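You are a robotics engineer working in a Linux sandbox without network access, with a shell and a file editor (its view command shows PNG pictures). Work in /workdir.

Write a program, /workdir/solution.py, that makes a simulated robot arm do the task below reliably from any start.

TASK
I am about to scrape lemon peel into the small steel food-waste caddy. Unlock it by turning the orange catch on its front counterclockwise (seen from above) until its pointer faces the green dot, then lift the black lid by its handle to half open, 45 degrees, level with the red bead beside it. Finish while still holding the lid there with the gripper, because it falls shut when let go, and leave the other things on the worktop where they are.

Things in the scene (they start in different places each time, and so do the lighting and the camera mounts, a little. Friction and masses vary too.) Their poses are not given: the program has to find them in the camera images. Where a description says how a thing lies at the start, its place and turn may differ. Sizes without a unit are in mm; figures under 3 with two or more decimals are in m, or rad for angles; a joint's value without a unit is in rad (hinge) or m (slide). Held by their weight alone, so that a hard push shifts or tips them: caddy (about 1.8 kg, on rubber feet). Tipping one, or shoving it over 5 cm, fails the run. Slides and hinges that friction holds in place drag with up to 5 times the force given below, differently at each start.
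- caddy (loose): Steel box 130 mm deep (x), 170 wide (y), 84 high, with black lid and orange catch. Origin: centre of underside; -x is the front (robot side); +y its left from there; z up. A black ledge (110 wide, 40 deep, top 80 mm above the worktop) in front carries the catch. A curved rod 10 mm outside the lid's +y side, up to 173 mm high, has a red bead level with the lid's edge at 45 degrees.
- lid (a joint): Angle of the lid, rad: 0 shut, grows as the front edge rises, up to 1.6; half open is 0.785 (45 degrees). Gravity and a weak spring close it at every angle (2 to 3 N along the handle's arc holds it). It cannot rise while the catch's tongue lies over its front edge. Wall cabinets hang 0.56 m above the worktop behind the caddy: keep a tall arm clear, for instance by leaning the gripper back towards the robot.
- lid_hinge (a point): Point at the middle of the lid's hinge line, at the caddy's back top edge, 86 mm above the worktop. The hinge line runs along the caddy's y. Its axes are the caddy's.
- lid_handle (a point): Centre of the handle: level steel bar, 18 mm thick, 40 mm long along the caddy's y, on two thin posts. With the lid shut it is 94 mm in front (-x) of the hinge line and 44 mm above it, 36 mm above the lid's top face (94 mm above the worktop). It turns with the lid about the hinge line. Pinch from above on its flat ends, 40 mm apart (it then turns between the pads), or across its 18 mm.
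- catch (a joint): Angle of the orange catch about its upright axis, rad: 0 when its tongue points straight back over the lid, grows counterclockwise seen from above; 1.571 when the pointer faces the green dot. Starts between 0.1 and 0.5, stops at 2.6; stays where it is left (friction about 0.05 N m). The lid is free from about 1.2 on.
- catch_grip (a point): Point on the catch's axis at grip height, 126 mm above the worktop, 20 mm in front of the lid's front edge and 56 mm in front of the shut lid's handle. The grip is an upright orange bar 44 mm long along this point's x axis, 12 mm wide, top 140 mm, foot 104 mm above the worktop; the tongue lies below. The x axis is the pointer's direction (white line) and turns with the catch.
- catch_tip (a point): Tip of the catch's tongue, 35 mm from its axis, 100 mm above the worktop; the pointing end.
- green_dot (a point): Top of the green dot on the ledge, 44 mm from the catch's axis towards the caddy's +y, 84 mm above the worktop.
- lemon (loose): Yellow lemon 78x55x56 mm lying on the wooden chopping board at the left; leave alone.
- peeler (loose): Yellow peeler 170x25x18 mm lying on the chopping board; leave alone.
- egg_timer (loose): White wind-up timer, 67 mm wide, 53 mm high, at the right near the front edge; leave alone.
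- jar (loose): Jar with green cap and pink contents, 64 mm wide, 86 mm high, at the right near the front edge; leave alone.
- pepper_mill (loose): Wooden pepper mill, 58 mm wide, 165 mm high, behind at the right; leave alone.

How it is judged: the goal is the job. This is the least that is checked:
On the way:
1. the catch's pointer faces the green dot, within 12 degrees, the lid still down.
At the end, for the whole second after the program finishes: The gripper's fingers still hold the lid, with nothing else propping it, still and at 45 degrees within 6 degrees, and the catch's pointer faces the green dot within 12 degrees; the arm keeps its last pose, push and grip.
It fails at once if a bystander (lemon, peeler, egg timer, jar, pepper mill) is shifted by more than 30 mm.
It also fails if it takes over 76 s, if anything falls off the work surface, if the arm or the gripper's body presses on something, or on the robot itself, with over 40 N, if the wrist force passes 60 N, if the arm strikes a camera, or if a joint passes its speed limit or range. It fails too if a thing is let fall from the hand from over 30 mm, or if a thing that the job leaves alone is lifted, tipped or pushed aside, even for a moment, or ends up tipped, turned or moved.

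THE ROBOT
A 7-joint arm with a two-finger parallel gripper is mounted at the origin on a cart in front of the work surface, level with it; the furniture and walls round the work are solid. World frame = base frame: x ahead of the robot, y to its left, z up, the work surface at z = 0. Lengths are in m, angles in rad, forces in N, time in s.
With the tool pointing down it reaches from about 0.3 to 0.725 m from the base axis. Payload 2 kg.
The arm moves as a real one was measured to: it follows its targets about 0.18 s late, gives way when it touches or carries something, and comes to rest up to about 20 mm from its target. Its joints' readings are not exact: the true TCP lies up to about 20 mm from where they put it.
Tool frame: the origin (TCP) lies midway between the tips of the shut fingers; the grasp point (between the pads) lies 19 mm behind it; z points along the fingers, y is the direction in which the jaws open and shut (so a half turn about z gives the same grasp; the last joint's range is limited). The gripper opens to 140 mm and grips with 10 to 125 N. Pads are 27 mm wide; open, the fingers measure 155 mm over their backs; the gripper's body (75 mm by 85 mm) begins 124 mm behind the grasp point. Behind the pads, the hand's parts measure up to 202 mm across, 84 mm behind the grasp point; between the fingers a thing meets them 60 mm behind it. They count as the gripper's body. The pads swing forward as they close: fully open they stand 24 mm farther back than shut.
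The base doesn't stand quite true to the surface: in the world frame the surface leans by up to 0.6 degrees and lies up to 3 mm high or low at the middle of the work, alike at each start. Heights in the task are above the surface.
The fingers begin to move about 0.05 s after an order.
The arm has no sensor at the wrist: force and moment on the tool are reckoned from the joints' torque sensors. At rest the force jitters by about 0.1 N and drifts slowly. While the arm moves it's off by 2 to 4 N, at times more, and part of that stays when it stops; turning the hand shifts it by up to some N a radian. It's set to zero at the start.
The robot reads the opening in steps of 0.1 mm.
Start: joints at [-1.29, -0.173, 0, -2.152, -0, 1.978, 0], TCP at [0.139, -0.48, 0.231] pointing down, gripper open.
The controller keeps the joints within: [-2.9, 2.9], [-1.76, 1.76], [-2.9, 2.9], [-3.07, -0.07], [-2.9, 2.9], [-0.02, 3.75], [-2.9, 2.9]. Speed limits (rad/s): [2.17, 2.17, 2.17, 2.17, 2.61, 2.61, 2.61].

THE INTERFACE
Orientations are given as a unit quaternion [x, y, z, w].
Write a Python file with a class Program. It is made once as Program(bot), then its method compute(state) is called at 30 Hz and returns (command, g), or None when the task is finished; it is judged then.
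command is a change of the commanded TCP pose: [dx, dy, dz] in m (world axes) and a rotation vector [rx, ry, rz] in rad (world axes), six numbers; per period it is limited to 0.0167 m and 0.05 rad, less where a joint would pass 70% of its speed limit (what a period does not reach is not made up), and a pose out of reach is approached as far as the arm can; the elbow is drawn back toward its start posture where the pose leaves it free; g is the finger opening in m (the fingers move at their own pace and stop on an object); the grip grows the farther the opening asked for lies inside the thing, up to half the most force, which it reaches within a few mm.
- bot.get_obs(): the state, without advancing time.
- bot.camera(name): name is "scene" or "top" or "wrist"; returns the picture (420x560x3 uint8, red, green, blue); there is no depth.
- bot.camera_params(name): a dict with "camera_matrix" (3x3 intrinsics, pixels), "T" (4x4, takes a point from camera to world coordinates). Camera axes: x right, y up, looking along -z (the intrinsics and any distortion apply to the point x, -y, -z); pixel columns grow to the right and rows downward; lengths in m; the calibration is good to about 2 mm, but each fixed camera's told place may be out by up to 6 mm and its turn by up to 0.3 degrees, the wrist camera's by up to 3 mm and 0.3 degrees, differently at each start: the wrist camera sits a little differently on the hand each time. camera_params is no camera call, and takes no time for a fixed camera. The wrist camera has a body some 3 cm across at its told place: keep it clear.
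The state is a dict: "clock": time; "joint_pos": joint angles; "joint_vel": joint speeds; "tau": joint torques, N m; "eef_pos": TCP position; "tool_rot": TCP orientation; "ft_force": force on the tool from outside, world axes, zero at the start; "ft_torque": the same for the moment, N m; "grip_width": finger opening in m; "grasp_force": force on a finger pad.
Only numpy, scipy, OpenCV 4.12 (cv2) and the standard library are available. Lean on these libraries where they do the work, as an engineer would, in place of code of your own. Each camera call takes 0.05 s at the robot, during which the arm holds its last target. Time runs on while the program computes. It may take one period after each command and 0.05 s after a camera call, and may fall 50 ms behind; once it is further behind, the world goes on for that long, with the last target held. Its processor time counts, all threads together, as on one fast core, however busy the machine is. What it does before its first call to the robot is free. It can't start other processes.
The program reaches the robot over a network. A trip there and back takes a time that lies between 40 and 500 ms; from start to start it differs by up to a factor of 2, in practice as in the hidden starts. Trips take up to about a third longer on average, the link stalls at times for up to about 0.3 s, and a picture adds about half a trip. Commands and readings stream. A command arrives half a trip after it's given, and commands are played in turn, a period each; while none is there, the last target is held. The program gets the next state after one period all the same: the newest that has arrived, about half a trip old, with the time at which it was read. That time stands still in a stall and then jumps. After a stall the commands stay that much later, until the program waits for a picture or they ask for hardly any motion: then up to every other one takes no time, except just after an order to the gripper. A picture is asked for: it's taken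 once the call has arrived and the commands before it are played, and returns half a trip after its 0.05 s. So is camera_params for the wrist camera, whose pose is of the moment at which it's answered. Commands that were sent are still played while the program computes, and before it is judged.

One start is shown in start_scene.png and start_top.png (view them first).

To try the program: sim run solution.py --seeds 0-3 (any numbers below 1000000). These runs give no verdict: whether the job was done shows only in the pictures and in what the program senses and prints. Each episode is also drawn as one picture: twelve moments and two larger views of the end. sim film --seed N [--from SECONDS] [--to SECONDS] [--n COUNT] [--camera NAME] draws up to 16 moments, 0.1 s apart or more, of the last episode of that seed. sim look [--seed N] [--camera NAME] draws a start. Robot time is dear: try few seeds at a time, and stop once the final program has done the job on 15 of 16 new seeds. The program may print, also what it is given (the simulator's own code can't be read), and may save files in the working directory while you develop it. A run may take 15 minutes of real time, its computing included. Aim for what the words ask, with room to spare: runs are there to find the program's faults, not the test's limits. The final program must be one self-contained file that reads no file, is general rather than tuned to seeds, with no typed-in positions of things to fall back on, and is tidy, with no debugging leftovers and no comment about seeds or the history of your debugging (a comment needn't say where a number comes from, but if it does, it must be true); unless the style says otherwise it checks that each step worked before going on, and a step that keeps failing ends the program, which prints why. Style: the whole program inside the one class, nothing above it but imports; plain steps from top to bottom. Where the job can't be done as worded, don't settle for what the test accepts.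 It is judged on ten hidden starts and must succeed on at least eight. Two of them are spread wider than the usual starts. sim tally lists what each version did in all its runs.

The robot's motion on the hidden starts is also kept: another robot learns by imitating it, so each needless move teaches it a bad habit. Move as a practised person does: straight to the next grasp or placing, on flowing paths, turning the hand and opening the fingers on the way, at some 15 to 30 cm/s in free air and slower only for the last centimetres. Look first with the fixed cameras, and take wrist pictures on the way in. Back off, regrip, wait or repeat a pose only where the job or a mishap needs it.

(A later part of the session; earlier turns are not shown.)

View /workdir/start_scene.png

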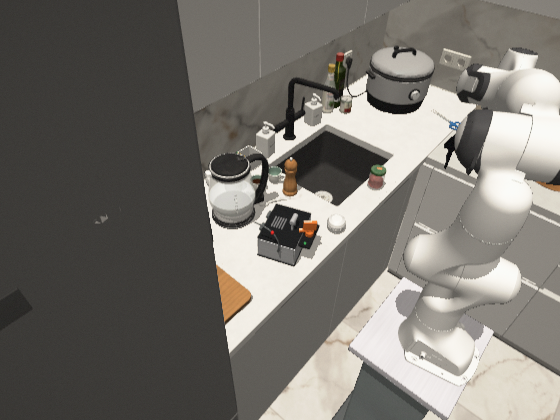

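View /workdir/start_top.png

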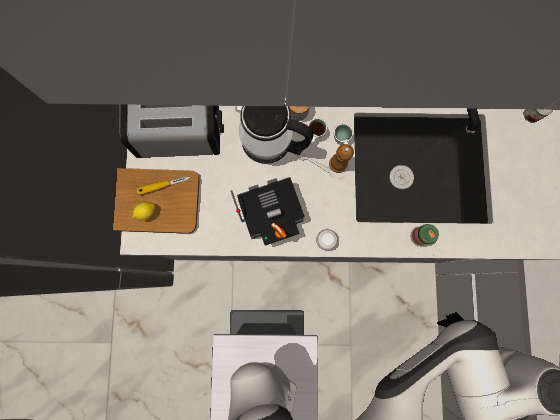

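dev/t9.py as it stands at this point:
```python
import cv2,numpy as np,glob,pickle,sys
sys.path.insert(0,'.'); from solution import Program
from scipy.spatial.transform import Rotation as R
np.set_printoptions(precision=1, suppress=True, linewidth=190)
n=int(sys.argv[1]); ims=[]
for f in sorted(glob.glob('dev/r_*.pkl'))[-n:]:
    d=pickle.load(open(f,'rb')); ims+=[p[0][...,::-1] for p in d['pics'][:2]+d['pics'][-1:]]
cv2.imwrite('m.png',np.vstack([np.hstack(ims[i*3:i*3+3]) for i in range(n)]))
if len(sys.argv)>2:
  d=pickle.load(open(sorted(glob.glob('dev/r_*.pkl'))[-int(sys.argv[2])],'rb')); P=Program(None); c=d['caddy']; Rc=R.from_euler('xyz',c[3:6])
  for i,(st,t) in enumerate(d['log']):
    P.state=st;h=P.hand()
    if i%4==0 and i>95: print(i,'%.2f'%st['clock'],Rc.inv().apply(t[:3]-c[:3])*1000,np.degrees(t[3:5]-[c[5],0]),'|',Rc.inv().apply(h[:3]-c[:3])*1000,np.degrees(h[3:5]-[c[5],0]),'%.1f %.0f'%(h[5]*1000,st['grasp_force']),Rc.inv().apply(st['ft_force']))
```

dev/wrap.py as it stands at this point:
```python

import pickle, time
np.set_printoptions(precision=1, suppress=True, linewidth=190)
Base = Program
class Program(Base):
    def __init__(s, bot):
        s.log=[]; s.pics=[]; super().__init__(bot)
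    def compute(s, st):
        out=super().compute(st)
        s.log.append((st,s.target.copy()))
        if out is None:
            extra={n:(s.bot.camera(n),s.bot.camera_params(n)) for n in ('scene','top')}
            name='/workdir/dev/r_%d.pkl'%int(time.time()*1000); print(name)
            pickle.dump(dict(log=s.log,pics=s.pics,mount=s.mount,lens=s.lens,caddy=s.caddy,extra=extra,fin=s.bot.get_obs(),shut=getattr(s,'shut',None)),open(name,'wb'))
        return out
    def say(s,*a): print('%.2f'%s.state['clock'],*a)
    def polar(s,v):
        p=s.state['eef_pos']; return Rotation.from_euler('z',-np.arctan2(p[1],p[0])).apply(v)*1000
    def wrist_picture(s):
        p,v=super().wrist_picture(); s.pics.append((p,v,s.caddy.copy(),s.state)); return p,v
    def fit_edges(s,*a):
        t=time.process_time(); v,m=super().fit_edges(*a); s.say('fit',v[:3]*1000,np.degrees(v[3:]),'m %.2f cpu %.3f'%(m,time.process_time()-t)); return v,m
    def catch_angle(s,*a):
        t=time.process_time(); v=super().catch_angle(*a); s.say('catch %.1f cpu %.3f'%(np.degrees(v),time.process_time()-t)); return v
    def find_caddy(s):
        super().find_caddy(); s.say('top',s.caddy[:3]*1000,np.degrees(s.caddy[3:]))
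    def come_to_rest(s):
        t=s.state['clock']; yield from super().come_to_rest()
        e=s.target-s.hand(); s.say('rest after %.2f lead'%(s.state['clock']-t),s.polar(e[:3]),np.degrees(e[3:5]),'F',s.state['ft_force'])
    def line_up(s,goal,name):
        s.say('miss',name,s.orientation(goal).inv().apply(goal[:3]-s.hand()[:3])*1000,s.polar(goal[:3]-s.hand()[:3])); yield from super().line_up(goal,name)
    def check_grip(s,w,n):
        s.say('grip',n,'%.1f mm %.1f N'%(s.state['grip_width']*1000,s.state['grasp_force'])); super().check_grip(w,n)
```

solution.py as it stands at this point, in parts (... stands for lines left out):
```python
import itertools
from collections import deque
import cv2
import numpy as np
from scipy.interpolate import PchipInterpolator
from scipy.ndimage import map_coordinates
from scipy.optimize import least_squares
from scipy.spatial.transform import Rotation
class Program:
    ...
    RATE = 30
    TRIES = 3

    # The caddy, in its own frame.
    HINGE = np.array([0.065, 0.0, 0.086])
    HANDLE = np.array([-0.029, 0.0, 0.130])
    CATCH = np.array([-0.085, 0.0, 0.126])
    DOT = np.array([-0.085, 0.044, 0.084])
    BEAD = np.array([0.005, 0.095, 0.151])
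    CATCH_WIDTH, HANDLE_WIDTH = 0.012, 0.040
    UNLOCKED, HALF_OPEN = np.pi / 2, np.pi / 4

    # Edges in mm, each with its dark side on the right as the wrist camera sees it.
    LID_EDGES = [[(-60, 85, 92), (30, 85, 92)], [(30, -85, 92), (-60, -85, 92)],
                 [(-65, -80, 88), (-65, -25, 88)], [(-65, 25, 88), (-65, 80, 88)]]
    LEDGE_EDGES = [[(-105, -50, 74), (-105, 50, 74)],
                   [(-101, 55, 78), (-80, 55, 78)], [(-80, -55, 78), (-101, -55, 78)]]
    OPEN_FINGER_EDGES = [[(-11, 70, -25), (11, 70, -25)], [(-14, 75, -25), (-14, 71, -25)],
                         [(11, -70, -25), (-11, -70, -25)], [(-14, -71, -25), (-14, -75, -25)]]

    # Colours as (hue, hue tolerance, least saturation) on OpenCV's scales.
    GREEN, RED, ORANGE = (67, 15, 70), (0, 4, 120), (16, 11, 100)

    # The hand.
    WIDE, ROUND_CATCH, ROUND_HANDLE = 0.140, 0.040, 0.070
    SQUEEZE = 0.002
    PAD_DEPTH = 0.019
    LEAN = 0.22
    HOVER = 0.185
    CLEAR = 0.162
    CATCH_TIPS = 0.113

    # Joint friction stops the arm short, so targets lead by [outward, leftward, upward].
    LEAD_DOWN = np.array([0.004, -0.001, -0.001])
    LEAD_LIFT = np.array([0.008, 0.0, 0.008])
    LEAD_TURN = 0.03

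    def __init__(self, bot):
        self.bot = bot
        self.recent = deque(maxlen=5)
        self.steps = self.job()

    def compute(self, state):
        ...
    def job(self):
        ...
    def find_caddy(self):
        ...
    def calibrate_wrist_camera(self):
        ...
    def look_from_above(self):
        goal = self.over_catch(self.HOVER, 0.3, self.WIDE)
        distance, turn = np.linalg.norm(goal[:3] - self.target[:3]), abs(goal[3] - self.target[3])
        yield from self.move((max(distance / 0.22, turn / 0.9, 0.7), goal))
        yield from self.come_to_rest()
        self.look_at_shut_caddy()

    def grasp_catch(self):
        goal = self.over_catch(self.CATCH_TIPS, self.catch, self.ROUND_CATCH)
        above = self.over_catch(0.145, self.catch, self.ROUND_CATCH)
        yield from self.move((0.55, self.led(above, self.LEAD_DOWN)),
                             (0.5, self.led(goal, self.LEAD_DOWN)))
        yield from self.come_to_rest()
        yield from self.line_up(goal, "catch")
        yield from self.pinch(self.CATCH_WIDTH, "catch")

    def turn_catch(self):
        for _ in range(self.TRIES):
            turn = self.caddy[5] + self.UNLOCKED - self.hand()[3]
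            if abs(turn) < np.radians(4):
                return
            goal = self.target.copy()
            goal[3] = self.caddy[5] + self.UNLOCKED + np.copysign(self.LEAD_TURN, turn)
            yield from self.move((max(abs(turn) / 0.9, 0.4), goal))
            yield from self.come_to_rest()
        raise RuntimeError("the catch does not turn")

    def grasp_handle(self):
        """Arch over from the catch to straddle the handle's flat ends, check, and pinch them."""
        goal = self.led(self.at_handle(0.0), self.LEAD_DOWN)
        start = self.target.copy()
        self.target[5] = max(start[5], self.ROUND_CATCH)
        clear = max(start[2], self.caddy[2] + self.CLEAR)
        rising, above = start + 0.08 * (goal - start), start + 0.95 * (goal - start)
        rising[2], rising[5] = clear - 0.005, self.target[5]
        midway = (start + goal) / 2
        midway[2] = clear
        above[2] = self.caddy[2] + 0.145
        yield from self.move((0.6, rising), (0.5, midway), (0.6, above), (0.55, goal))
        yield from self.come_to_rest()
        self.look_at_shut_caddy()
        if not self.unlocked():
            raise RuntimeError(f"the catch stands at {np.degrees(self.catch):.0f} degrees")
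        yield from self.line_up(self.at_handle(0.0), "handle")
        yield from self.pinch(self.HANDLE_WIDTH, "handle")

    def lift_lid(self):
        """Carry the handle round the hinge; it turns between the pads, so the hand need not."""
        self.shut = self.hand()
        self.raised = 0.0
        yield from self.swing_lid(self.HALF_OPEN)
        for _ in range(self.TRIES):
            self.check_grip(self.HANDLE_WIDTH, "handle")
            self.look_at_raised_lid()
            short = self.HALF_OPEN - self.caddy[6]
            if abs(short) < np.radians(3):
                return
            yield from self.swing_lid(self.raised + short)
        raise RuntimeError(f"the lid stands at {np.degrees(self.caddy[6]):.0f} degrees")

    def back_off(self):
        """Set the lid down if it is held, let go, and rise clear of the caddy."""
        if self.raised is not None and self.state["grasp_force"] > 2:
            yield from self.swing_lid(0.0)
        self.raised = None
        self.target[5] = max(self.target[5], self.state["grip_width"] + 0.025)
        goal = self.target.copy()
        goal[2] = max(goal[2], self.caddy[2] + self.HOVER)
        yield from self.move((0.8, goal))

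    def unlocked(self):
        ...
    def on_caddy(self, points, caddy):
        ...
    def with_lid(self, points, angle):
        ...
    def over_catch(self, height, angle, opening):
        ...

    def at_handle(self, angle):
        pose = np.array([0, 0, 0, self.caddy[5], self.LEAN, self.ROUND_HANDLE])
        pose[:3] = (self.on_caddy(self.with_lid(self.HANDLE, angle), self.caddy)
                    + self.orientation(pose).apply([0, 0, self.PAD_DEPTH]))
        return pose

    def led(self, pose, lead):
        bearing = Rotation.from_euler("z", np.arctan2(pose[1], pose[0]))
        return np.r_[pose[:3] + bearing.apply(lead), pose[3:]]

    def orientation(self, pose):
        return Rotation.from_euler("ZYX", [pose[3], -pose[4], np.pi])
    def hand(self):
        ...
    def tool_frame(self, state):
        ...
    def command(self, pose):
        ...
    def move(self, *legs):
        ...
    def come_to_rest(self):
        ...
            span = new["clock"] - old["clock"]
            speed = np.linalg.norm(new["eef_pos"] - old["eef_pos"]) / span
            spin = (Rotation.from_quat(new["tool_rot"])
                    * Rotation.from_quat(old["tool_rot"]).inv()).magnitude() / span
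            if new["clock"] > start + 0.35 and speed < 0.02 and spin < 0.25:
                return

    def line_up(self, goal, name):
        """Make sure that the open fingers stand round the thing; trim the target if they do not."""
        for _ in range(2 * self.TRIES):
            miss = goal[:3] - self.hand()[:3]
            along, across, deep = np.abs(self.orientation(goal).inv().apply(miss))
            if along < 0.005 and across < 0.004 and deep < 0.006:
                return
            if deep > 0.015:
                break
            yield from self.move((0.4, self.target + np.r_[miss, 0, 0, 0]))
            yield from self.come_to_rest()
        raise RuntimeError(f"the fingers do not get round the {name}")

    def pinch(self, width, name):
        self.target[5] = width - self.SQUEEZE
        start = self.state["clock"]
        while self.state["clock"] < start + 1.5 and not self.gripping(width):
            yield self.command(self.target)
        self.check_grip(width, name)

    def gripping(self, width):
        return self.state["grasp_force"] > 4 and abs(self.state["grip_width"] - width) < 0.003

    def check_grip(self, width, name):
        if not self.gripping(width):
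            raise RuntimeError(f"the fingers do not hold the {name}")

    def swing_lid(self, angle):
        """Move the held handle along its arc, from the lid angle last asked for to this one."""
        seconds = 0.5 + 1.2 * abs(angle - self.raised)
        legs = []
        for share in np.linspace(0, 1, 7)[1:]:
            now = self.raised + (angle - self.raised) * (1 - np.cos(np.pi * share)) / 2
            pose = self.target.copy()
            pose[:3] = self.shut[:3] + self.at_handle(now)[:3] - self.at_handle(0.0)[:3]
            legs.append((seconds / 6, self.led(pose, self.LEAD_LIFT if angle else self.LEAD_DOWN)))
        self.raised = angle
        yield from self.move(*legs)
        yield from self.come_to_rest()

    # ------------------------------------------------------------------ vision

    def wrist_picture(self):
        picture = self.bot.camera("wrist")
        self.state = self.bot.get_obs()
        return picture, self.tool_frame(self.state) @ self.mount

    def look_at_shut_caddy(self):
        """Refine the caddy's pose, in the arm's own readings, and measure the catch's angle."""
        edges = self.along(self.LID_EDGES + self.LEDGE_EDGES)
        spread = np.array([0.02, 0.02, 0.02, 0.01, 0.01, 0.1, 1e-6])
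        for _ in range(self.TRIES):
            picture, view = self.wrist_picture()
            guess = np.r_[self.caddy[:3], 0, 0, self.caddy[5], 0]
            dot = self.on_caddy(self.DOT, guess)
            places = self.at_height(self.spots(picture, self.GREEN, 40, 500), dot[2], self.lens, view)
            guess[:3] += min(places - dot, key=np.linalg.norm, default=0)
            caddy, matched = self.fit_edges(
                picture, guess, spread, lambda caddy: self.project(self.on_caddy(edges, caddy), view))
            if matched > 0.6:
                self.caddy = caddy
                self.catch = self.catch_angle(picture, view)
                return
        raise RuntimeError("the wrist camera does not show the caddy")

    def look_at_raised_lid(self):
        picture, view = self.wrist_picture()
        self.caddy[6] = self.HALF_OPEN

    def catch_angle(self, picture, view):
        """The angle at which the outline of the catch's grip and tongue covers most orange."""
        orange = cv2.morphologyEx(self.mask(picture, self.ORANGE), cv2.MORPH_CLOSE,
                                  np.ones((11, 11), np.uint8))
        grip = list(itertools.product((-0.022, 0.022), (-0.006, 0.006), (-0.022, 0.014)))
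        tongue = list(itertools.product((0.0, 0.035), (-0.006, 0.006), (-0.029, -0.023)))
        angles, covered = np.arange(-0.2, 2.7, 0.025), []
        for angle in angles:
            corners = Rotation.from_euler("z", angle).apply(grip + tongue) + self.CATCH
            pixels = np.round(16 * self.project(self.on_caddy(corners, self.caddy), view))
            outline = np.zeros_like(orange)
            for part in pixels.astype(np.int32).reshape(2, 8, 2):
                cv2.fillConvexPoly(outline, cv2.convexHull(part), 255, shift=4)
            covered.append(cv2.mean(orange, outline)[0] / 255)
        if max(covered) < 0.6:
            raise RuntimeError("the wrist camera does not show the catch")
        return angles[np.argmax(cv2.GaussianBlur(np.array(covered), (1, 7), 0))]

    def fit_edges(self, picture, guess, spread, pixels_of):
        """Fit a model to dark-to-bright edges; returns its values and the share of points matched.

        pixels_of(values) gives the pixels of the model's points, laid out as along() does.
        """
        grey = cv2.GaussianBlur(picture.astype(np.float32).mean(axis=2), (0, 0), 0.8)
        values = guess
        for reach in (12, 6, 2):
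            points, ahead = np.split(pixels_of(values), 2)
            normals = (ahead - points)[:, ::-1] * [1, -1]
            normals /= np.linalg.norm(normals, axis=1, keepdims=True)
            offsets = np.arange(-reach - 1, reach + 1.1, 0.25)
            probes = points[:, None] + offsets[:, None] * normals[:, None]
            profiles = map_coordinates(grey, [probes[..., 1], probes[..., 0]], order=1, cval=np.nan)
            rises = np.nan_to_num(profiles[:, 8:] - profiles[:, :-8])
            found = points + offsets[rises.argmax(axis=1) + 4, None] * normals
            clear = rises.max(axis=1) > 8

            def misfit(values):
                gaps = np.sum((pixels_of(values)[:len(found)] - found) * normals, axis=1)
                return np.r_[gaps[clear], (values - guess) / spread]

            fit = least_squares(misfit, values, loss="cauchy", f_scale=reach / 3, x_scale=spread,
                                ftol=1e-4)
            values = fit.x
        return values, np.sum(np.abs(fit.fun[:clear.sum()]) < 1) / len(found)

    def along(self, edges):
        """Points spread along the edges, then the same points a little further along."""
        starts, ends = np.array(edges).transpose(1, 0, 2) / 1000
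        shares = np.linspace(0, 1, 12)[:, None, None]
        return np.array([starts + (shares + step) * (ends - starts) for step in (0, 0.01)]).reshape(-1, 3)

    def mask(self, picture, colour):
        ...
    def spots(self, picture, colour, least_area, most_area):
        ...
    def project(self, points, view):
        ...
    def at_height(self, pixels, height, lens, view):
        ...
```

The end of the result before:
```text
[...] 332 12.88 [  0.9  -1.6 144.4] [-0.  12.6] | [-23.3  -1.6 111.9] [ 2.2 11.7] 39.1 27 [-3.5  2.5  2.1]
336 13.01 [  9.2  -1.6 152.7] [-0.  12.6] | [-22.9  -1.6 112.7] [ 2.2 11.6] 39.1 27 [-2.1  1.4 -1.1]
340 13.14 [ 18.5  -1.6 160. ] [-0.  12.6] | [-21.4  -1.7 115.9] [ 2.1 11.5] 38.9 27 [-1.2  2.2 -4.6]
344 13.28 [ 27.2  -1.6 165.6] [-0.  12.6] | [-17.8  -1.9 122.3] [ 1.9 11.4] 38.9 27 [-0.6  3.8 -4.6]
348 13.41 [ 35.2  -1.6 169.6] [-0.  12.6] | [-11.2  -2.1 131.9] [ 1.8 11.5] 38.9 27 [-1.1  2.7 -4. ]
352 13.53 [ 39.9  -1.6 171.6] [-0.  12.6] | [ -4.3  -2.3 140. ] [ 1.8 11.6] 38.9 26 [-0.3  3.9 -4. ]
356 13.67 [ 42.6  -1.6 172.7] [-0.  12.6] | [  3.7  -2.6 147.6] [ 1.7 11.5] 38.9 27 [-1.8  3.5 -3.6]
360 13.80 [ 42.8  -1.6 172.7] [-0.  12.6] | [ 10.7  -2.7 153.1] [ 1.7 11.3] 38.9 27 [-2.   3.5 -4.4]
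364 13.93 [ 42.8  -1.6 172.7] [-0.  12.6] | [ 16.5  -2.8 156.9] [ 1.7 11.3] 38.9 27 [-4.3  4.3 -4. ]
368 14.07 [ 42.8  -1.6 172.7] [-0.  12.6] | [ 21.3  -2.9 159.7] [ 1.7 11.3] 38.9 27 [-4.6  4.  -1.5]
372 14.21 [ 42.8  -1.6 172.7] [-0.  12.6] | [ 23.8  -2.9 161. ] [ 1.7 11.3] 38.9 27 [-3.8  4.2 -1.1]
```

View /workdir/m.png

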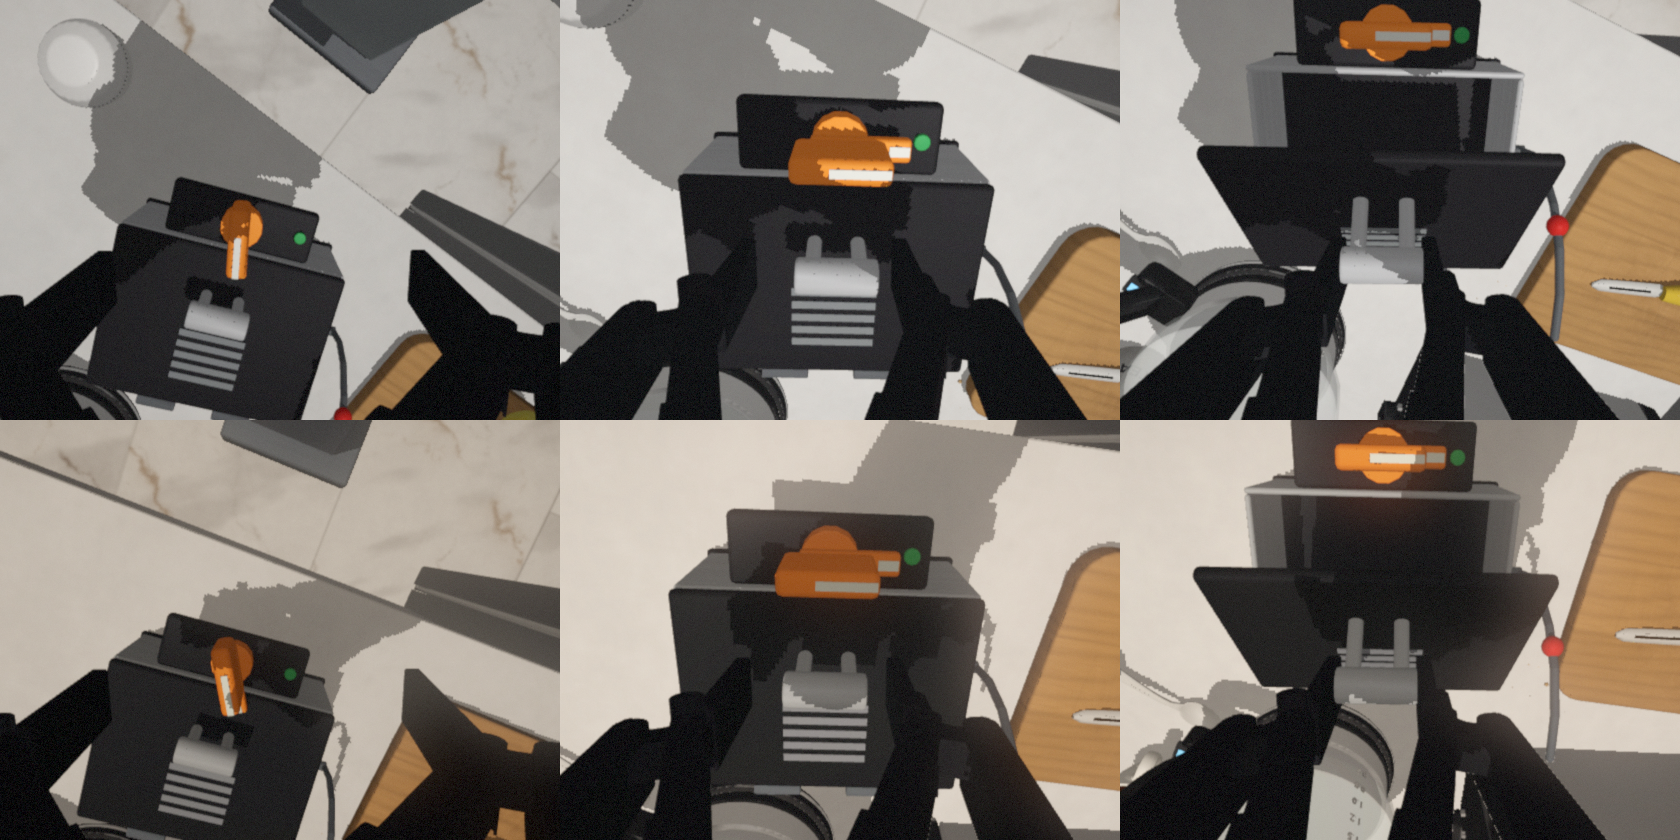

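```bash
cd /workdir; python3 - <<'E'
s=open('solution.py').read()
def rep(a,b):
    global s
    assert s.count(a)==1,a
    s=s.replace(a,b)
rep('''    LID_EDGES = [[(-60, 85, 92), (30, 85, 92)], [(30, -85, 92), (-60, -85, 92)],
                 [(-65, -80, 88), (-65, -25, 88)], [(-65, 25, 88), (-65, 80, 88)]]
    LEDGE_EDGES = [[(-105, -50, 74), (-105, 50, 74)],
                   [(-101, 55, 78), (-80, 55, 78)], [(-80, -55, 78), (-101, -55, 78)]]
''','''    SHUT_LID_EDGES = [[(-60, 85, 92), (0, 85, 92)], [(0, -85, 92), (-60, -85, 92)],
                      [(-65, -80, 88), (-65, -30, 88)], [(-65, 30, 88), (-65, 80, 88)],
                      [(-105, -50, 74), (-105, 50, 74)]]
    RAISED_LID_EDGES = [[(-60, 85, 92), (60, 85, 92)], [(60, -85, 92), (-60, -85, 92)],
                        [(-65, -81, 87), (-65, -50, 87)], [(-65, 50, 87), (-65, 81, 87)],
                        [(65, 81, 93), (65, 55, 93)], [(65, -55, 93), (65, -81, 93)]]
    LEDGE_EDGES = [[(-101, 55, 78), (-76, 55, 78)], [(-76, -55, 78), (-101, -55, 78)]]
''')
a=s.index('    def look_at_shut_caddy'); b=s.index('    def catch_angle')
s=s[:a]+'''    def look_at_shut_caddy(self):
        spread = np.array([0.02, 0.02, 0.02, 0.01, 0.01, 0.1, 1e-6])
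        picture, view = self.look(self.SHUT_LID_EDGES, 0.0, spread)
        self.catch = self.catch_angle(picture, view)

    def look_at_raised_lid(self):
        spread = np.array([0.002, 0.002, 0.001, 0.005, 0.005, 0.02, 0.05])
        self.look(self.RAISED_LID_EDGES, self.lid_angle_by_hand(), spread)

    def look(self, lid_edges, lid_angle, spread):
        """Refine the caddy's pose, in the frame of the arm's own readings, with the wrist camera."""
        lid, ledge = self.along(lid_edges), self.along(self.LEDGE_EDGES)
        for _ in range(self.TRIES):
            picture, view = self.wrist_picture()

            def pixels_of(caddy):
                points = np.concatenate([self.with_lid(lid, caddy[6]), ledge])
                return self.project(self.on_caddy(points, caddy), view)

            guess = np.r_[self.caddy[:6], lid_angle]
            dot = self.on_caddy(self.DOT, guess)
            dots = self.at_height(self.spots(picture, self.GREEN, 40, 500), dot[2], self.lens, view)
            guess[:3] += min((d for d in dots - dot if np.linalg.norm(d) < 0.05),
                             key=np.linalg.norm, default=0)
            caddy, matched = self.fit_edges(picture, guess, spread, pixels_of)
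            if matched > 0.5:
                self.caddy = caddy
                return picture, view
        raise RuntimeError("the wrist camera does not show the caddy as expected")

'''+s[b:]
rep('''    def led(self''','''    def lid_angle_by_hand(self):
        """The lid angle that the hand's travel since the pinch amounts to."""
        travel = Rotation.from_euler("xyz", self.caddy[3:6]).inv().apply((self.hand() - self.shut)[:3])
        shut, now = self.HANDLE - self.HINGE, self.HANDLE - self.HINGE + travel
        return np.arctan2(now[2], -now[0]) - np.arctan2(shut[2], -shut[0])

    def led(self''')
rep("points, ahead = np.split(pixels_of(values), 2)","points, ahead = pixels_of(values).reshape(-1, 2, 2).transpose(1, 0, 2)")
rep("pixels_of(values)[:len(found)]","pixels_of(values)[::2]")
rep('''        """Points spread along the edges, then the same points a little further along."""
        starts, ends = np.array(edges).transpose(1, 0, 2) / 1000
        shares = np.linspace(0, 1, 12)[:, None, None]
        return np.array([starts + (shares + step) * (ends - starts) for step in (0, 0.01)]).reshape(-1, 3)
''','''        """Points spread along the edges, each followed by one a little further along its edge."""
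        shares = (np.linspace(0, 1, 12)[:, None] + [0, 0.01]).reshape(-1, 1)
        return np.concatenate([start + shares * (end - start) for start, end in np.array(edges) / 1000])
''')
open('solution.py','w').write(s)
E
cat > dev/t10.py <<'E'
import cv2,numpy as np,glob,pickle,sys
sys.path.insert(0,'.'); from solution import Program
np.set_printoptions(precision=1, suppress=True, linewidth=190)
n=int(sys.argv[1]); ims=[]
class Q(Program):
    def wrist_picture(s): return s.pic[0],s.pic[1]
    def fit_edges(s,p,g,sp,f):
        v,m=super().fit_edges(p,g,sp,f); s.px=f(v)[::2]; s.m=m; return v,m
for f in sorted(glob.glob('dev/r_*.pkl'))[-n:]:
    d=pickle.load(open(f,'rb')); P=Q(None); P.lens=d['lens']; P.shut=d['shut']
    for k,pic in enumerate(d['pics']):
        P.pic=pic; P.caddy=pic[2].copy(); P.state=pic[3]
        if pic[3]['grasp_force']>1:
            h=P.lid_angle_by_hand(); P.look_at_raised_lid()
            bead=P.spots(pic[0],P.RED,150,700); b=P.project(P.on_caddy(P.BEAD,P.caddy),pic[1]); dot=P.project(P.on_caddy(P.DOT,P.caddy),pic[1])
            ex=('by hand %.1f'%np.degrees(h),'bead',bead-b,'dot',P.spots(pic[0],P.GREEN,40,500)-dot)
        else: P.look_at_shut_caddy(); ex=('catch %.1f'%np.degrees(P.catch),)
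        print(k,P.caddy[:3]*1000,np.degrees(P.caddy[3:]),'m %.2f'%P.m,*ex)
        im=pic[0][...,::-1].copy()
        for p in P.px: cv2.circle(im,tuple(np.round(p).astype(int)),1,(0,255,255))
        if k<2 or k==len(d['pics'])-1: ims.append(im)
ims=ims[-12:]
cv2.imwrite('m.png',np.vstack([np.hstack(ims[i*3:i*3+3]) for i in range(len(ims)//3)]))
E
python3 dev/t10.py 2
```

View /workdir/m.png

```text
0 [550.6  31.5   7.7] [-0.3  0.3 21.1  0. ] m 0.86 catch 11.5
1 [550.6  33.9   7.2] [-1.2 -0.1 21.   0. ] m 0.85 catch 90.2
2 [552.8  33.1   7.6] [-1.1 -1.  20.9 37.6] m 0.95 by hand 38.7 bead [[-2.   3.1]] dot [[ 0.2 -0.6]]
0 [556.7  44.6   8.8] [-0.2  0.1  4.7  0. ] m 0.79 catch 20.1
1 [556.4  47.2   7.9] [-0.5 -0.3  4.6  0. ] m 0.86 catch 91.7
2 [559.2  43.6   8.4] [-0.5 -1.   4.9 37.5] m 0.96 by hand 38.9 bead [[-2.2  2.6]] dot [[ 0.2 -0.4]]
```

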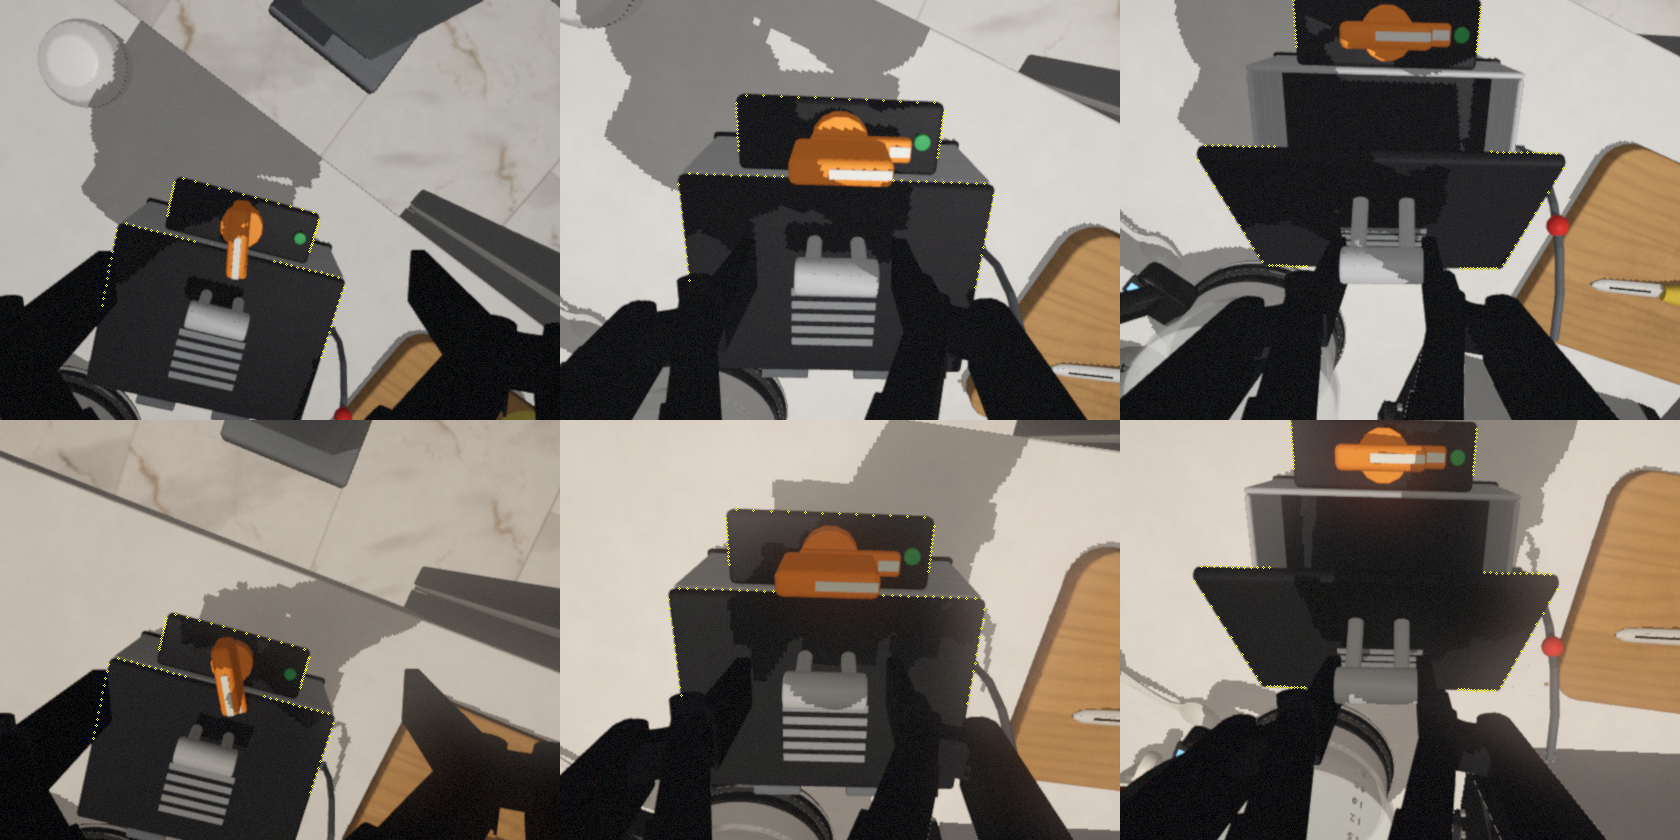

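```bash
cd /workdir; cat > dev/t11.py <<'E'
exec(open('dev/t10.py').read().split("for f in sorted")[0])
from scipy.ndimage import map_coordinates
for f in sorted(glob.glob('dev/r_*.pkl'))[-n:]:
    d=pickle.load(open(f,'rb')); P=Q(None); P.lens=d['lens']; P.shut=d['shut']
    for k in (1,-1):
        pic=d['pics'][k]; P.pic=pic; P.caddy=pic[2].copy(); P.state=pic[3]
        (P.look_at_shut_caddy if k==1 else P.look_at_raised_lid)()
        c=P.caddy; h=P.on_caddy(P.with_lid(P.HANDLE,c[6]),c)
        tool=P.tool_frame(pic[3]); print('handle in tool',tool[:3,:3].T@(h-tool[:3,3])*1000, np.degrees(c[6]))
        im=cv2.resize((255*(pic[0][...,::-1]/255.)**.6).astype(np.uint8),None,fx=4,fy=4,interpolation=cv2.INTER_CUBIC)
        t=np.linspace(0,2*np.pi,40); pts=[P.HANDLE+np.c_[.009*np.cos(t),t*0+y,.009*np.sin(t)] for y in (-.02,.02)]
        pts+=[np.array([[-.065,y,z] for y in np.linspace(.03,.085,12) for z in (.084,.094)])]
        for p in P.project(P.on_caddy(P.with_lid(np.vstack(pts),c[6]),c),pic[1]): cv2.circle(im,tuple(np.round(p*4+1.5).astype(int)),1,(0,255,255),-1)
        ims.append(im[100*4:310*4,205*4:455*4])
cv2.imwrite('m.png',np.vstack([np.hstack(ims[i*2:i*2+2]) for i in range(2)]))
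E
python3 dev/t11.py 2
```

View /workdir/m.png

```text
handle in tool [  1.9  -6.9 -19.4] 7.359128723617521e-09
handle in tool [ -4.1   0.1 -19.2] 37.55148612907286
handle in tool [ -0.9  -4.  -19.9] 8.648166653164232e-09
handle in tool [ -3.3   0.3 -18.9] 37.483729100117415
```

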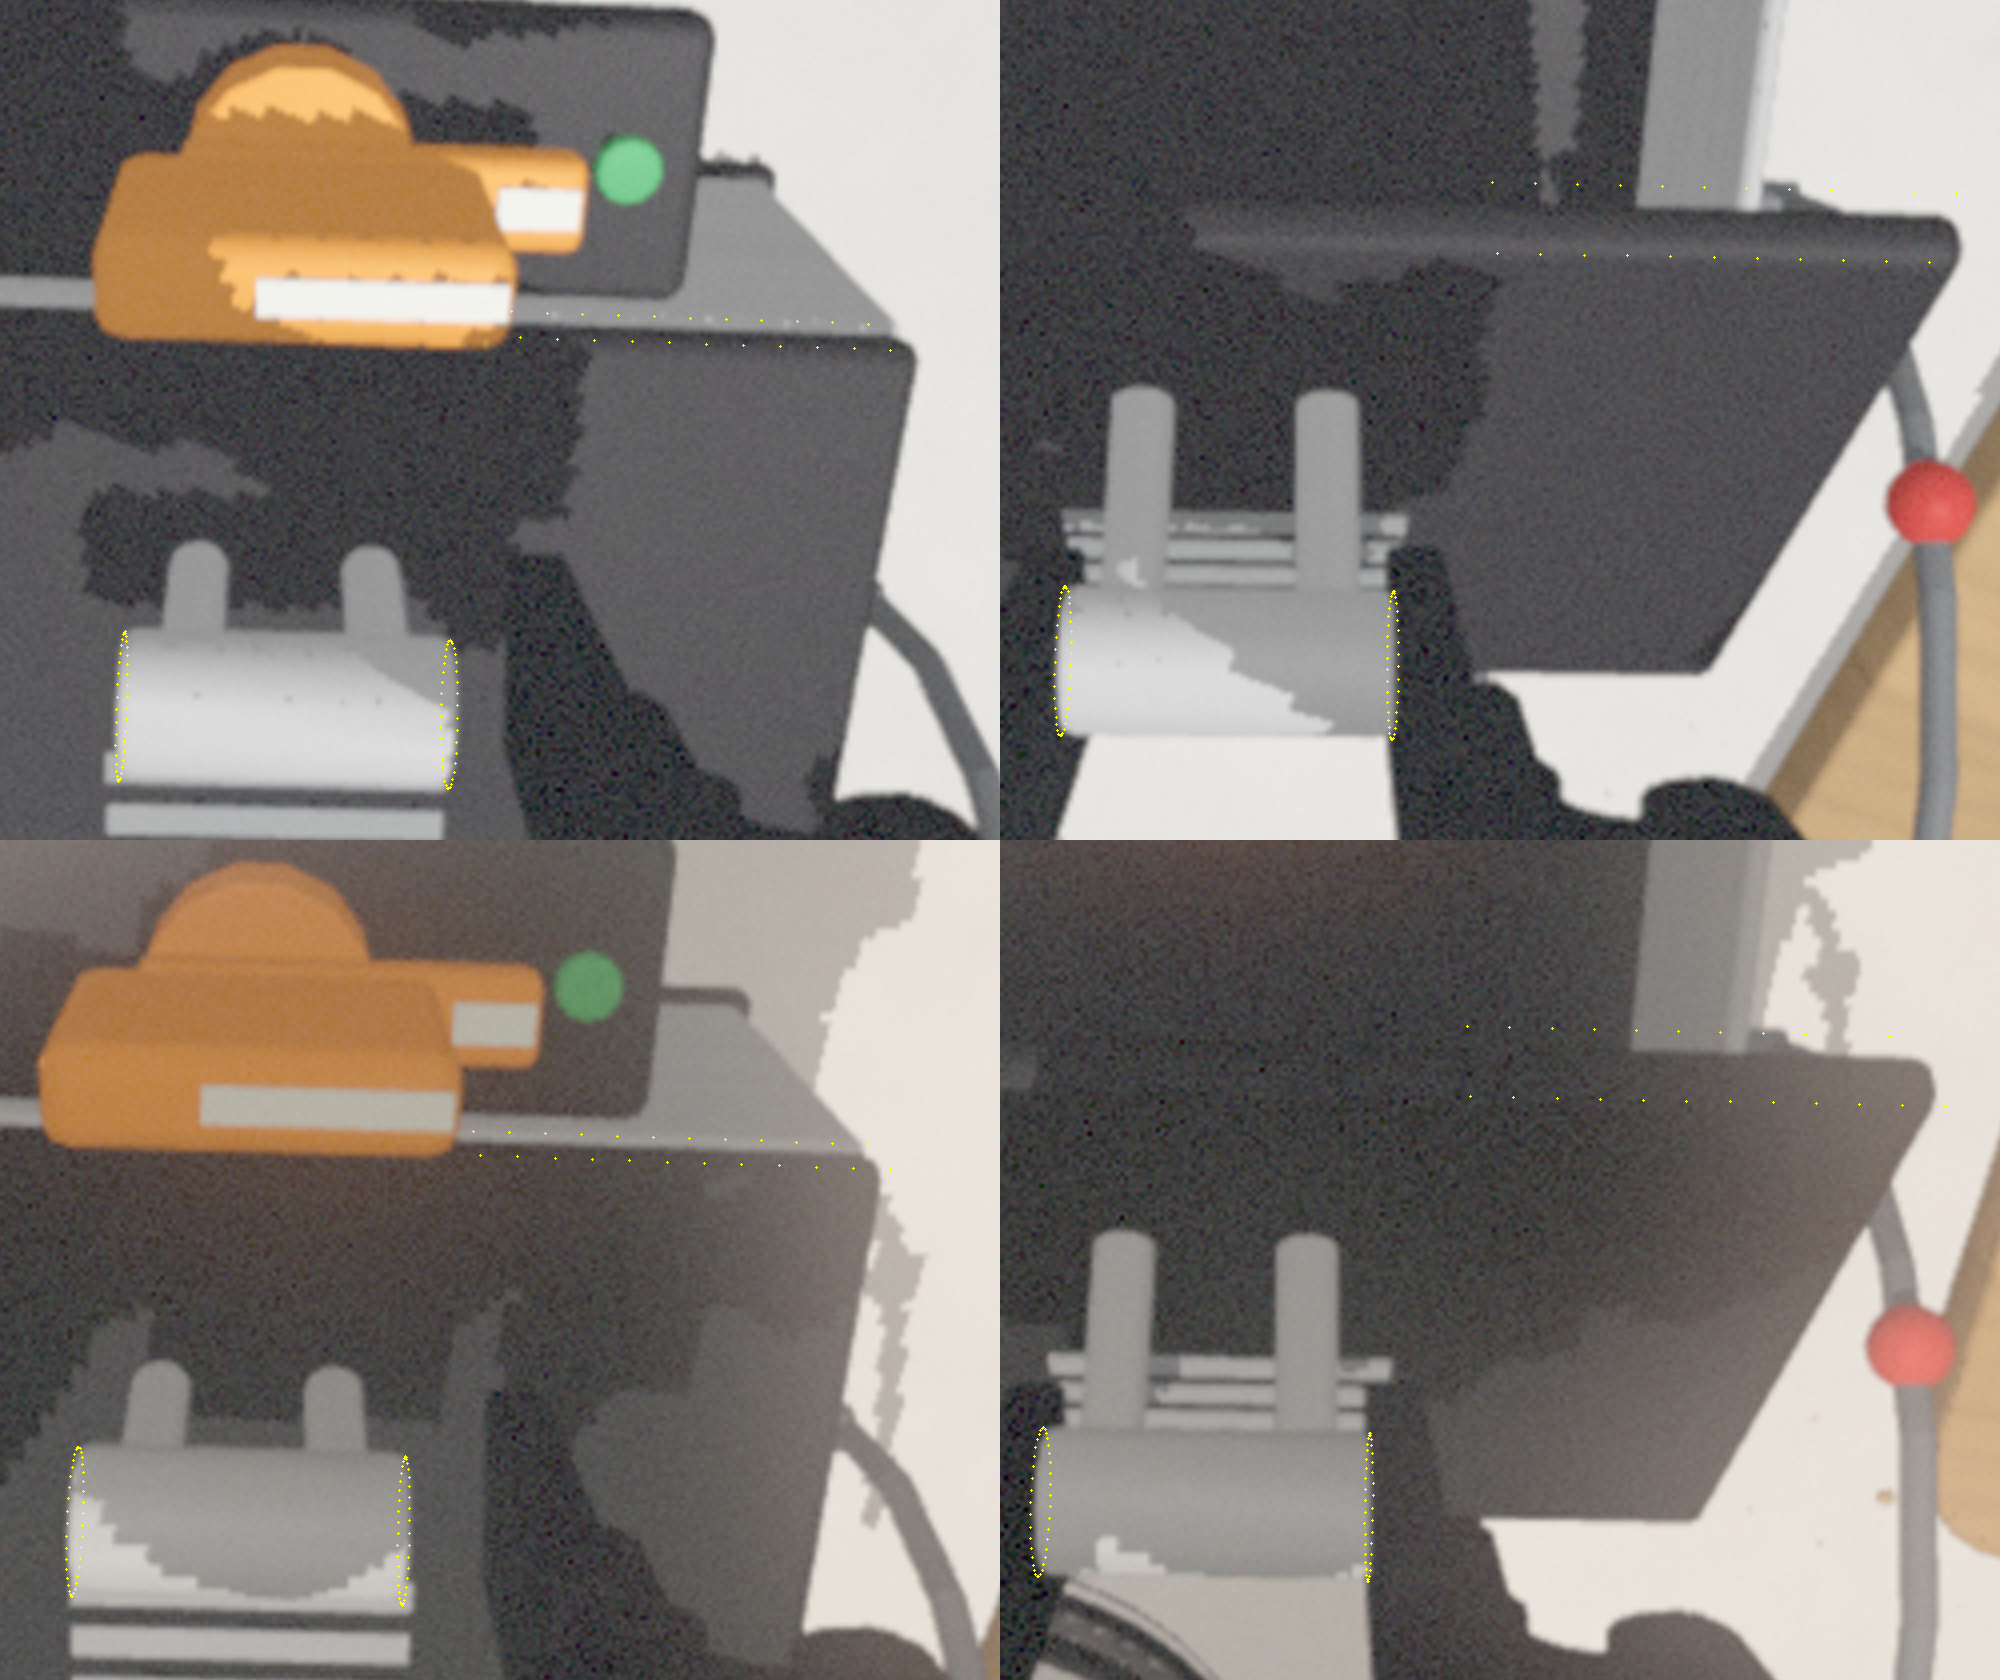

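```bash
cd /workdir; python3 - <<'E'
s=open('solution.py').read()
def rep(a,b):
    global s
    assert s.count(a)==1,a
    s=s.replace(a,b)
def between(a,b,new):
    global s
    i=s.index(a); j=s.index(b); s=s[:i]+new+s[j:]
rep("BEAD = np.array([0.005, 0.095, 0.151])","BEAD = np.array([0.006, 0.094, 0.151])")
between("    # Joint friction stops","    def __init__",'''    # Joint friction and the lid's load stop the arm short, so its targets lead the way:
    # by [outward, leftward, upward] as seen from the base, or by an angle.
    LEAD_TO_CATCH = np.array([0.004, -0.002, -0.001])
    LEAD_OFF_CATCH = np.array([-0.003, 0.0, 0.004])
    LEAD_TO_HANDLE = np.array([0.004, 0.003, 0.001])
    LEAD_LIFT = np.array([0.008, 0.0, 0.008])
    LEAD_TURN = 0.035
    LEAD_LID = 0.13

''')
between("    def grasp_catch","    def turn_catch",'''    def grasp_catch(self):
        goal = self.over_catch(self.CATCH_TIPS, self.catch, self.ROUND_CATCH)
        above = self.over_catch(self.ABOVE, self.catch, self.ROUND_CATCH)
        yield from self.move((0.55, self.led(above, self.LEAD_TO_CATCH)),
                             (0.5, self.led(goal, self.LEAD_TO_CATCH)))
        yield from self.come_to_rest()
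        yield from self.pinch(goal, self.CATCH_WIDTH, "catch")

''')
rep("    CLEAR = 0.162\n","    CLEAR = 0.162\n    ABOVE = 0.145\n")
between("    def grasp_handle","    def back_off",'''    def grasp_handle(self):
        """Arch over from the catch to straddle the handle's flat ends, check, and pinch them."""
        self.target[5] = max(self.target[5], self.ROUND_CATCH)
        start = self.led(np.r_[self.hand()[:3], self.target[3:]], self.LEAD_OFF_CATCH)
        goal = self.led(self.at_handle(0.0), self.LEAD_TO_HANDLE)
        goal[3] -= self.LEAD_TURN
        rising, midway, above = (start + share * (goal - start) for share in (0.07, 0.5, 0.95))
        midway[2] = max(start[2], self.caddy[2] + self.CLEAR)
        rising[2], rising[5] = midway[2] - 0.005, start[5]
        above[2] = self.caddy[2] + self.ABOVE
        yield from self.move((0.6, rising), (0.5, midway), (0.6, above), (0.55, goal))
        yield from self.come_to_rest()
        self.look_at_shut_caddy()
        if not self.unlocked():
            raise RuntimeError(f"the catch stands at {np.degrees(self.catch):.0f} degrees")
        yield from self.pinch(self.at_handle(0.0), self.HANDLE_WIDTH, "handle")

    def lift_lid(self):
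        """Carry the handle round the hinge; it turns between the pads, so the hand need not."""
        self.shut = self.hand()
        self.raised = 0.0
        short = self.HALF_OPEN + self.LEAD_LID
        for _ in range(2 * self.TRIES):
            yield from self.swing_lid(self.raised + short, self.LEAD_LIFT)
            self.look_at_raised_lid()
            self.check_grip(self.HANDLE_WIDTH, "handle")
            short = self.HALF_OPEN - self.caddy[6]
            if abs(short) < np.radians(3):
                return
            if abs(short) > np.radians(15):
                break
        raise RuntimeError(f"the lid stands at {np.degrees(self.caddy[6]):.0f} degrees")

''')
rep("yield from self.swing_lid(0.0)","yield from self.swing_lid(0.0, self.LEAD_TO_HANDLE)")
between("    def line_up","    def gripping",'''    def pinch(self, goal, width, name):
        """Check that the open fingers stand round the thing, then centre them as they close."""
        for tries_left in reversed(range(2 * self.TRIES)):
            miss = goal[:3] - self.hand()[:3]
            along, across, deep = self.orientation(goal).inv().apply(miss)
            if abs(along) < 0.006 and abs(across) < 0.008 and abs(deep) < 0.006:
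                break
            if deep > 0.015 or not tries_left:
                raise RuntimeError(f"the fingers do not get round the {name}")
            yield from self.move((0.4, self.target + np.r_[miss, 0, 0, 0]))
            yield from self.come_to_rest()
        self.target[5] = width - self.SQUEEZE
        centring = self.orientation(goal).apply([0, across, 0])
        yield from self.move((0.15, self.target + np.r_[centring, 0, 0, 0]))
        start = self.state["clock"]
        while self.state["clock"] < start + 1.5 and not self.gripping(width):
            yield self.command(self.target)
        self.check_grip(width, name)

''')
rep("def swing_lid(self, angle):","def swing_lid(self, angle, lead):")
rep("self.led(pose, self.LEAD_LIFT if angle else self.LEAD_DOWN)","self.led(pose, lead)")
open('solution.py','w').write(s)
w=open('dev/wrap.py').read()
w=w.replace("def line_up(s,goal,name)","def pinch(s,goal,w,name)").replace("super().line_up(goal,name)","super().pinch(goal,w,name)")
w+='''    def lid_angle_by_hand(s):
        v=super().lid_angle_by_hand(); s.say('by hand %.1f'%np.degrees(v)); return v
'''
open('dev/wrap.py','w').write(w)
E
cat solution.py dev/wrap.py > dev/d.py; sim run dev/d.py --seeds 106,107,111,123
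```

```text
seed 106: ran (15.46 s)
  peaks (forces smoothed over 0.04 s; joint_speed as a share of its limit): {'wrist_N': 8.0, 'joint_speed': 0.51}
  printed:
    0.00 top [542.   20.7   0. ] [ 0.   0.  44.1  0. ]
    0.00 fit [-0.1 -0.  -1.2] [] m 1.00 cpu 0.028
    3.85 rest after 0.60 lead [ 9.7 -4.1  2.8] [ 1.3 -0.3] F [-1.6 -3.2  0.6]
    4.37 fit [555.4  10.4   7.7] [-1.2  0.4 44.8  0. ] m 0.85 cpu 0.057
    4.37 catch 24.4 cpu 0.056
    5.87 rest after 0.42 lead [ 4.8 -2.7  0.3] [ 1.  -0.6] F [-1.1 -2.4  2.5]
    5.87 miss catch [-0.4  1.  -1.3] [ 0.9 -0.7  1.3]
    6.21 grip catch 12.1 mm 12.8 N
    7.87 rest after 0.36 lead [ 5.9 -3.7 -0.1] [ 2.  -1.5] F [ 2.7 -2.  -0.5]
    10.57 rest after 0.43 lead [5.5 4.1 1. ] [-4.5  1.2] F [ 0.2 -4.   1. ]
    10.85 fit [554.2  13.4   6.9] [-1.4  0.3 44.8  0. ] m 0.82 cpu 0.040
    10.85 catch 90.2 cpu 0.052
    10.85 miss handle [ 2.  -3.   1.4] [-0.5  3.7 -0.9]
    11.18 grip handle 40.2 mm 5.2 N
    13.22 rest after 0.44 lead [16.3  8.4  9.2] [-3.4  0.8] F [-4.6 -4.9  1.3]
    13.22 by hand 46.1
    13.57 fit [556.6  12.9   8. ] [-1.4 -0.5 44.8 44.4] m 0.79 cpu 0.072
    13.57 grip handle 38.9 mm 25.9 N
    Done: catch at 90 degrees, lid held at 44 degrees.
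    /workdir/dev/r_1799217570163.pkl
seed 107: ran (15.84 s)
  peaks (forces smoothed over 0.04 s; joint_speed as a share of its limit): {'wrist_N': 6.78, 'joint_speed': 0.68}
  printed:
    0.00 top [533.5 -46.7   0. ] [  0.    0.  -44.5   0. ]
    0.00 fit [-0.2 -0.4  0.7] [] m 1.00 cpu 0.028
    3.99 rest after 0.63 lead [ 9.1 -2.1  1.2] [-0.8  0.5] F [4.8 2.9 0.5]
    4.47 fit [540.  -51.6   8.4] [  0.   -0.  -45.5   0. ] m 0.93 cpu 0.052
    4.47 catch 14.3 cpu 0.052
    5.97 rest after 0.44 lead [ 3.8 -1.3 -0.7] [-0.8  1.1] F [ 4.8  3.  -0.5]
    5.97 miss catch [-0.5 -0.4 -0.3] [-0.2  0.7  0.3]
    6.33 grip catch 11.5 mm 16.0 N
    8.21 rest after 0.40 lead [ 3.  -4.4 -1.3] [2.1 0. ] F [-1.2  3.1  4.6]
    10.94 rest after 0.48 lead [ 4.6 -1.2  1. ] [-4.1  1.4] F [3.  1.7 2.1]
    11.24 fit [541.3 -49.1   7.7] [  0.3  -0.3 -45.    0. ] m 0.85 cpu 0.040
    11.24 catch 90.2 cpu 0.062
    11.24 miss handle [0.7 0.2 1.1] [ 0.5 -0.7 -0.9]
    11.61 grip handle 39.2 mm 22.8 N
    13.57 rest after 0.36 lead [14.8 -3.7 10.1] [-2.7  0.6] F [-2.4  4.6  1.1]
    13.57 by hand 48.1
    13.89 fit [543.  -52.2   3.9] [  0.3   1.5 -45.3  45. ] m 0.61 cpu 0.068
    13.89 grip handle 38.9 mm 25.9 N
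    Done: catch at 90 degrees, lid held at 45 degrees.
    /workdir/dev/r_1799217571667.pkl
seed 111: ran (15.23 s)
  peaks (forces smoothed over 0.04 s; joint_speed as a share of its limit): {'wrist_N': 12.03, 'joint_speed': 0.57}
  printed:
    0.00 top [523.3  29.9   0. ] [ 0.   0.  11.4  0. ]
    0.00 fit [ 0.8 -0.4 -0.7] [] m 1.00 cpu 0.037
    3.69 rest after 0.43 lead [ 8.8 -3.4  2.3] [1.2 0.3] F [-1.   0.7  0.6]
    3.95 fit [531.7  23.5   7.6] [-0.2  0.1 11.4  0. ] m 0.79 cpu 0.060
    3.95 catch 22.9 cpu 0.056
    5.53 rest after 0.50 lead [ 4.3 -2.3 -0.6] [0.7 0.4] F [-1.   0.5  0.6]
    5.53 miss catch [ 0.1  0.4 -0.4] [ 0.3 -0.3  0.4]
    5.96 grip catch 11.3 mm 24.7 N
    7.72 rest after 0.47 lead [ 5.1 -4.9 -1.3] [ 1.9 -1. ] F [-2.7  0.8  0.8]
    10.46 rest after 0.47 lead [ 4.2 -0.5  0.8] [-4.   1.2] F [-2.8  0.5  1. ]
    10.78 fit [531.7  27.    7.6] [-0.6 -0.2 11.3  0. ] m 0.83 cpu 0.040
    10.78 catch 91.7 cpu 0.052
    10.78 miss handle [-0.7 -1.3  0.4] [-0.8  1.2 -0.5]
    11.11 grip handle 39.5 mm 17.4 N
    13.07 rest after 0.37 lead [19.3  3.3 10.2] [-3.3  1.5] F [-7.5  0.2  1.7]
    13.07 by hand 46.0
    13.34 fit [533.8  24.8   8.1] [-0.8 -1.  11.2 45. ] m 0.91 cpu 0.056
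    13.34 grip handle 38.9 mm 26.8 N
    Done: catch at 92 degrees, lid held at 45 degrees.
    /workdir/dev/r_1799217568251.pkl
seed 123: ran (14.87 s)
  peaks (forces smoothed over 0.04 s; joint_speed as a share of its limit): {'wrist_N': 9.51, 'joint_speed': 0.64}
  printed:
    0.00 top [ 565.9 -125.8    0. ] [  0.    0.  -31.5   0. ]
    0.00 fit [ 0.3  0.5 -1.5] [] m 1.00 cpu 0.024
    3.51 rest after 0.43 lead [ 8.8 -2.7  2.1] [-0.7  0.5] F [-0.9 -3.  -1.4]
    3.81 fit [ 568.  -146.1    7.9] [ -0.    0.  -31.5   0. ] m 0.83 cpu 0.056
    3.81 catch 22.9 cpu 0.060
    5.30 rest after 0.42 lead [ 3.4 -2.2 -0.3] [0.7 0.8] F [ 0.  -2.1 -1.3]
    5.30 miss catch [-0.6  0.1 -0.7] [-0.6 -0.2  0.7]
    5.68 grip catch 11.0 mm 24.8 N
    7.35 rest after 0.38 lead [ 3.7 -6.3 -0.8] [ 1.8 -0.3] F [-3.8 -0.6  3.7]
    10.04 rest after 0.45 lead [ 3.8 -0.6  1.4] [-4.1  1.5] F [ 0.3 -2.4 -1.4]
    10.32 fit [ 569.1 -142.6    7.7] [ -0.1  -0.5 -31.3   0. ] m 0.85 cpu 0.041
    10.32 catch 91.7 cpu 0.056
    10.32 miss handle [-1.3 -0.1 -0.1] [-1.2  0.5 -0.2]
    10.69 grip handle 39.3 mm 16.8 N
    12.67 rest after 0.37 lead [18.6 -1.2 10.7] [-2.5  1.4] F [-5.8  1.1 -1.4]
    12.67 by hand 46.5
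    12.96 fit [ 570.2 -146.     8. ] [ -0.3  -1.5 -31.4  44.8] m 0.90 cpu 0.046
    12.96 grip handle 38.9 mm 26.2 N
    Done: catch at 92 degrees, lid held at 45 degrees.
    /workdir/dev/r_1799217576108.pkl
seed 106 drawn, picture: /workdir/pics/film_10_106.png
seed 107 drawn, picture: /workdir/pics/film_10_107.png
seed 111 drawn, picture: /workdir/pics/film_10_111.png
seed 123 drawn, picture: /workdir/pics/film_10_123.png
4 run
```

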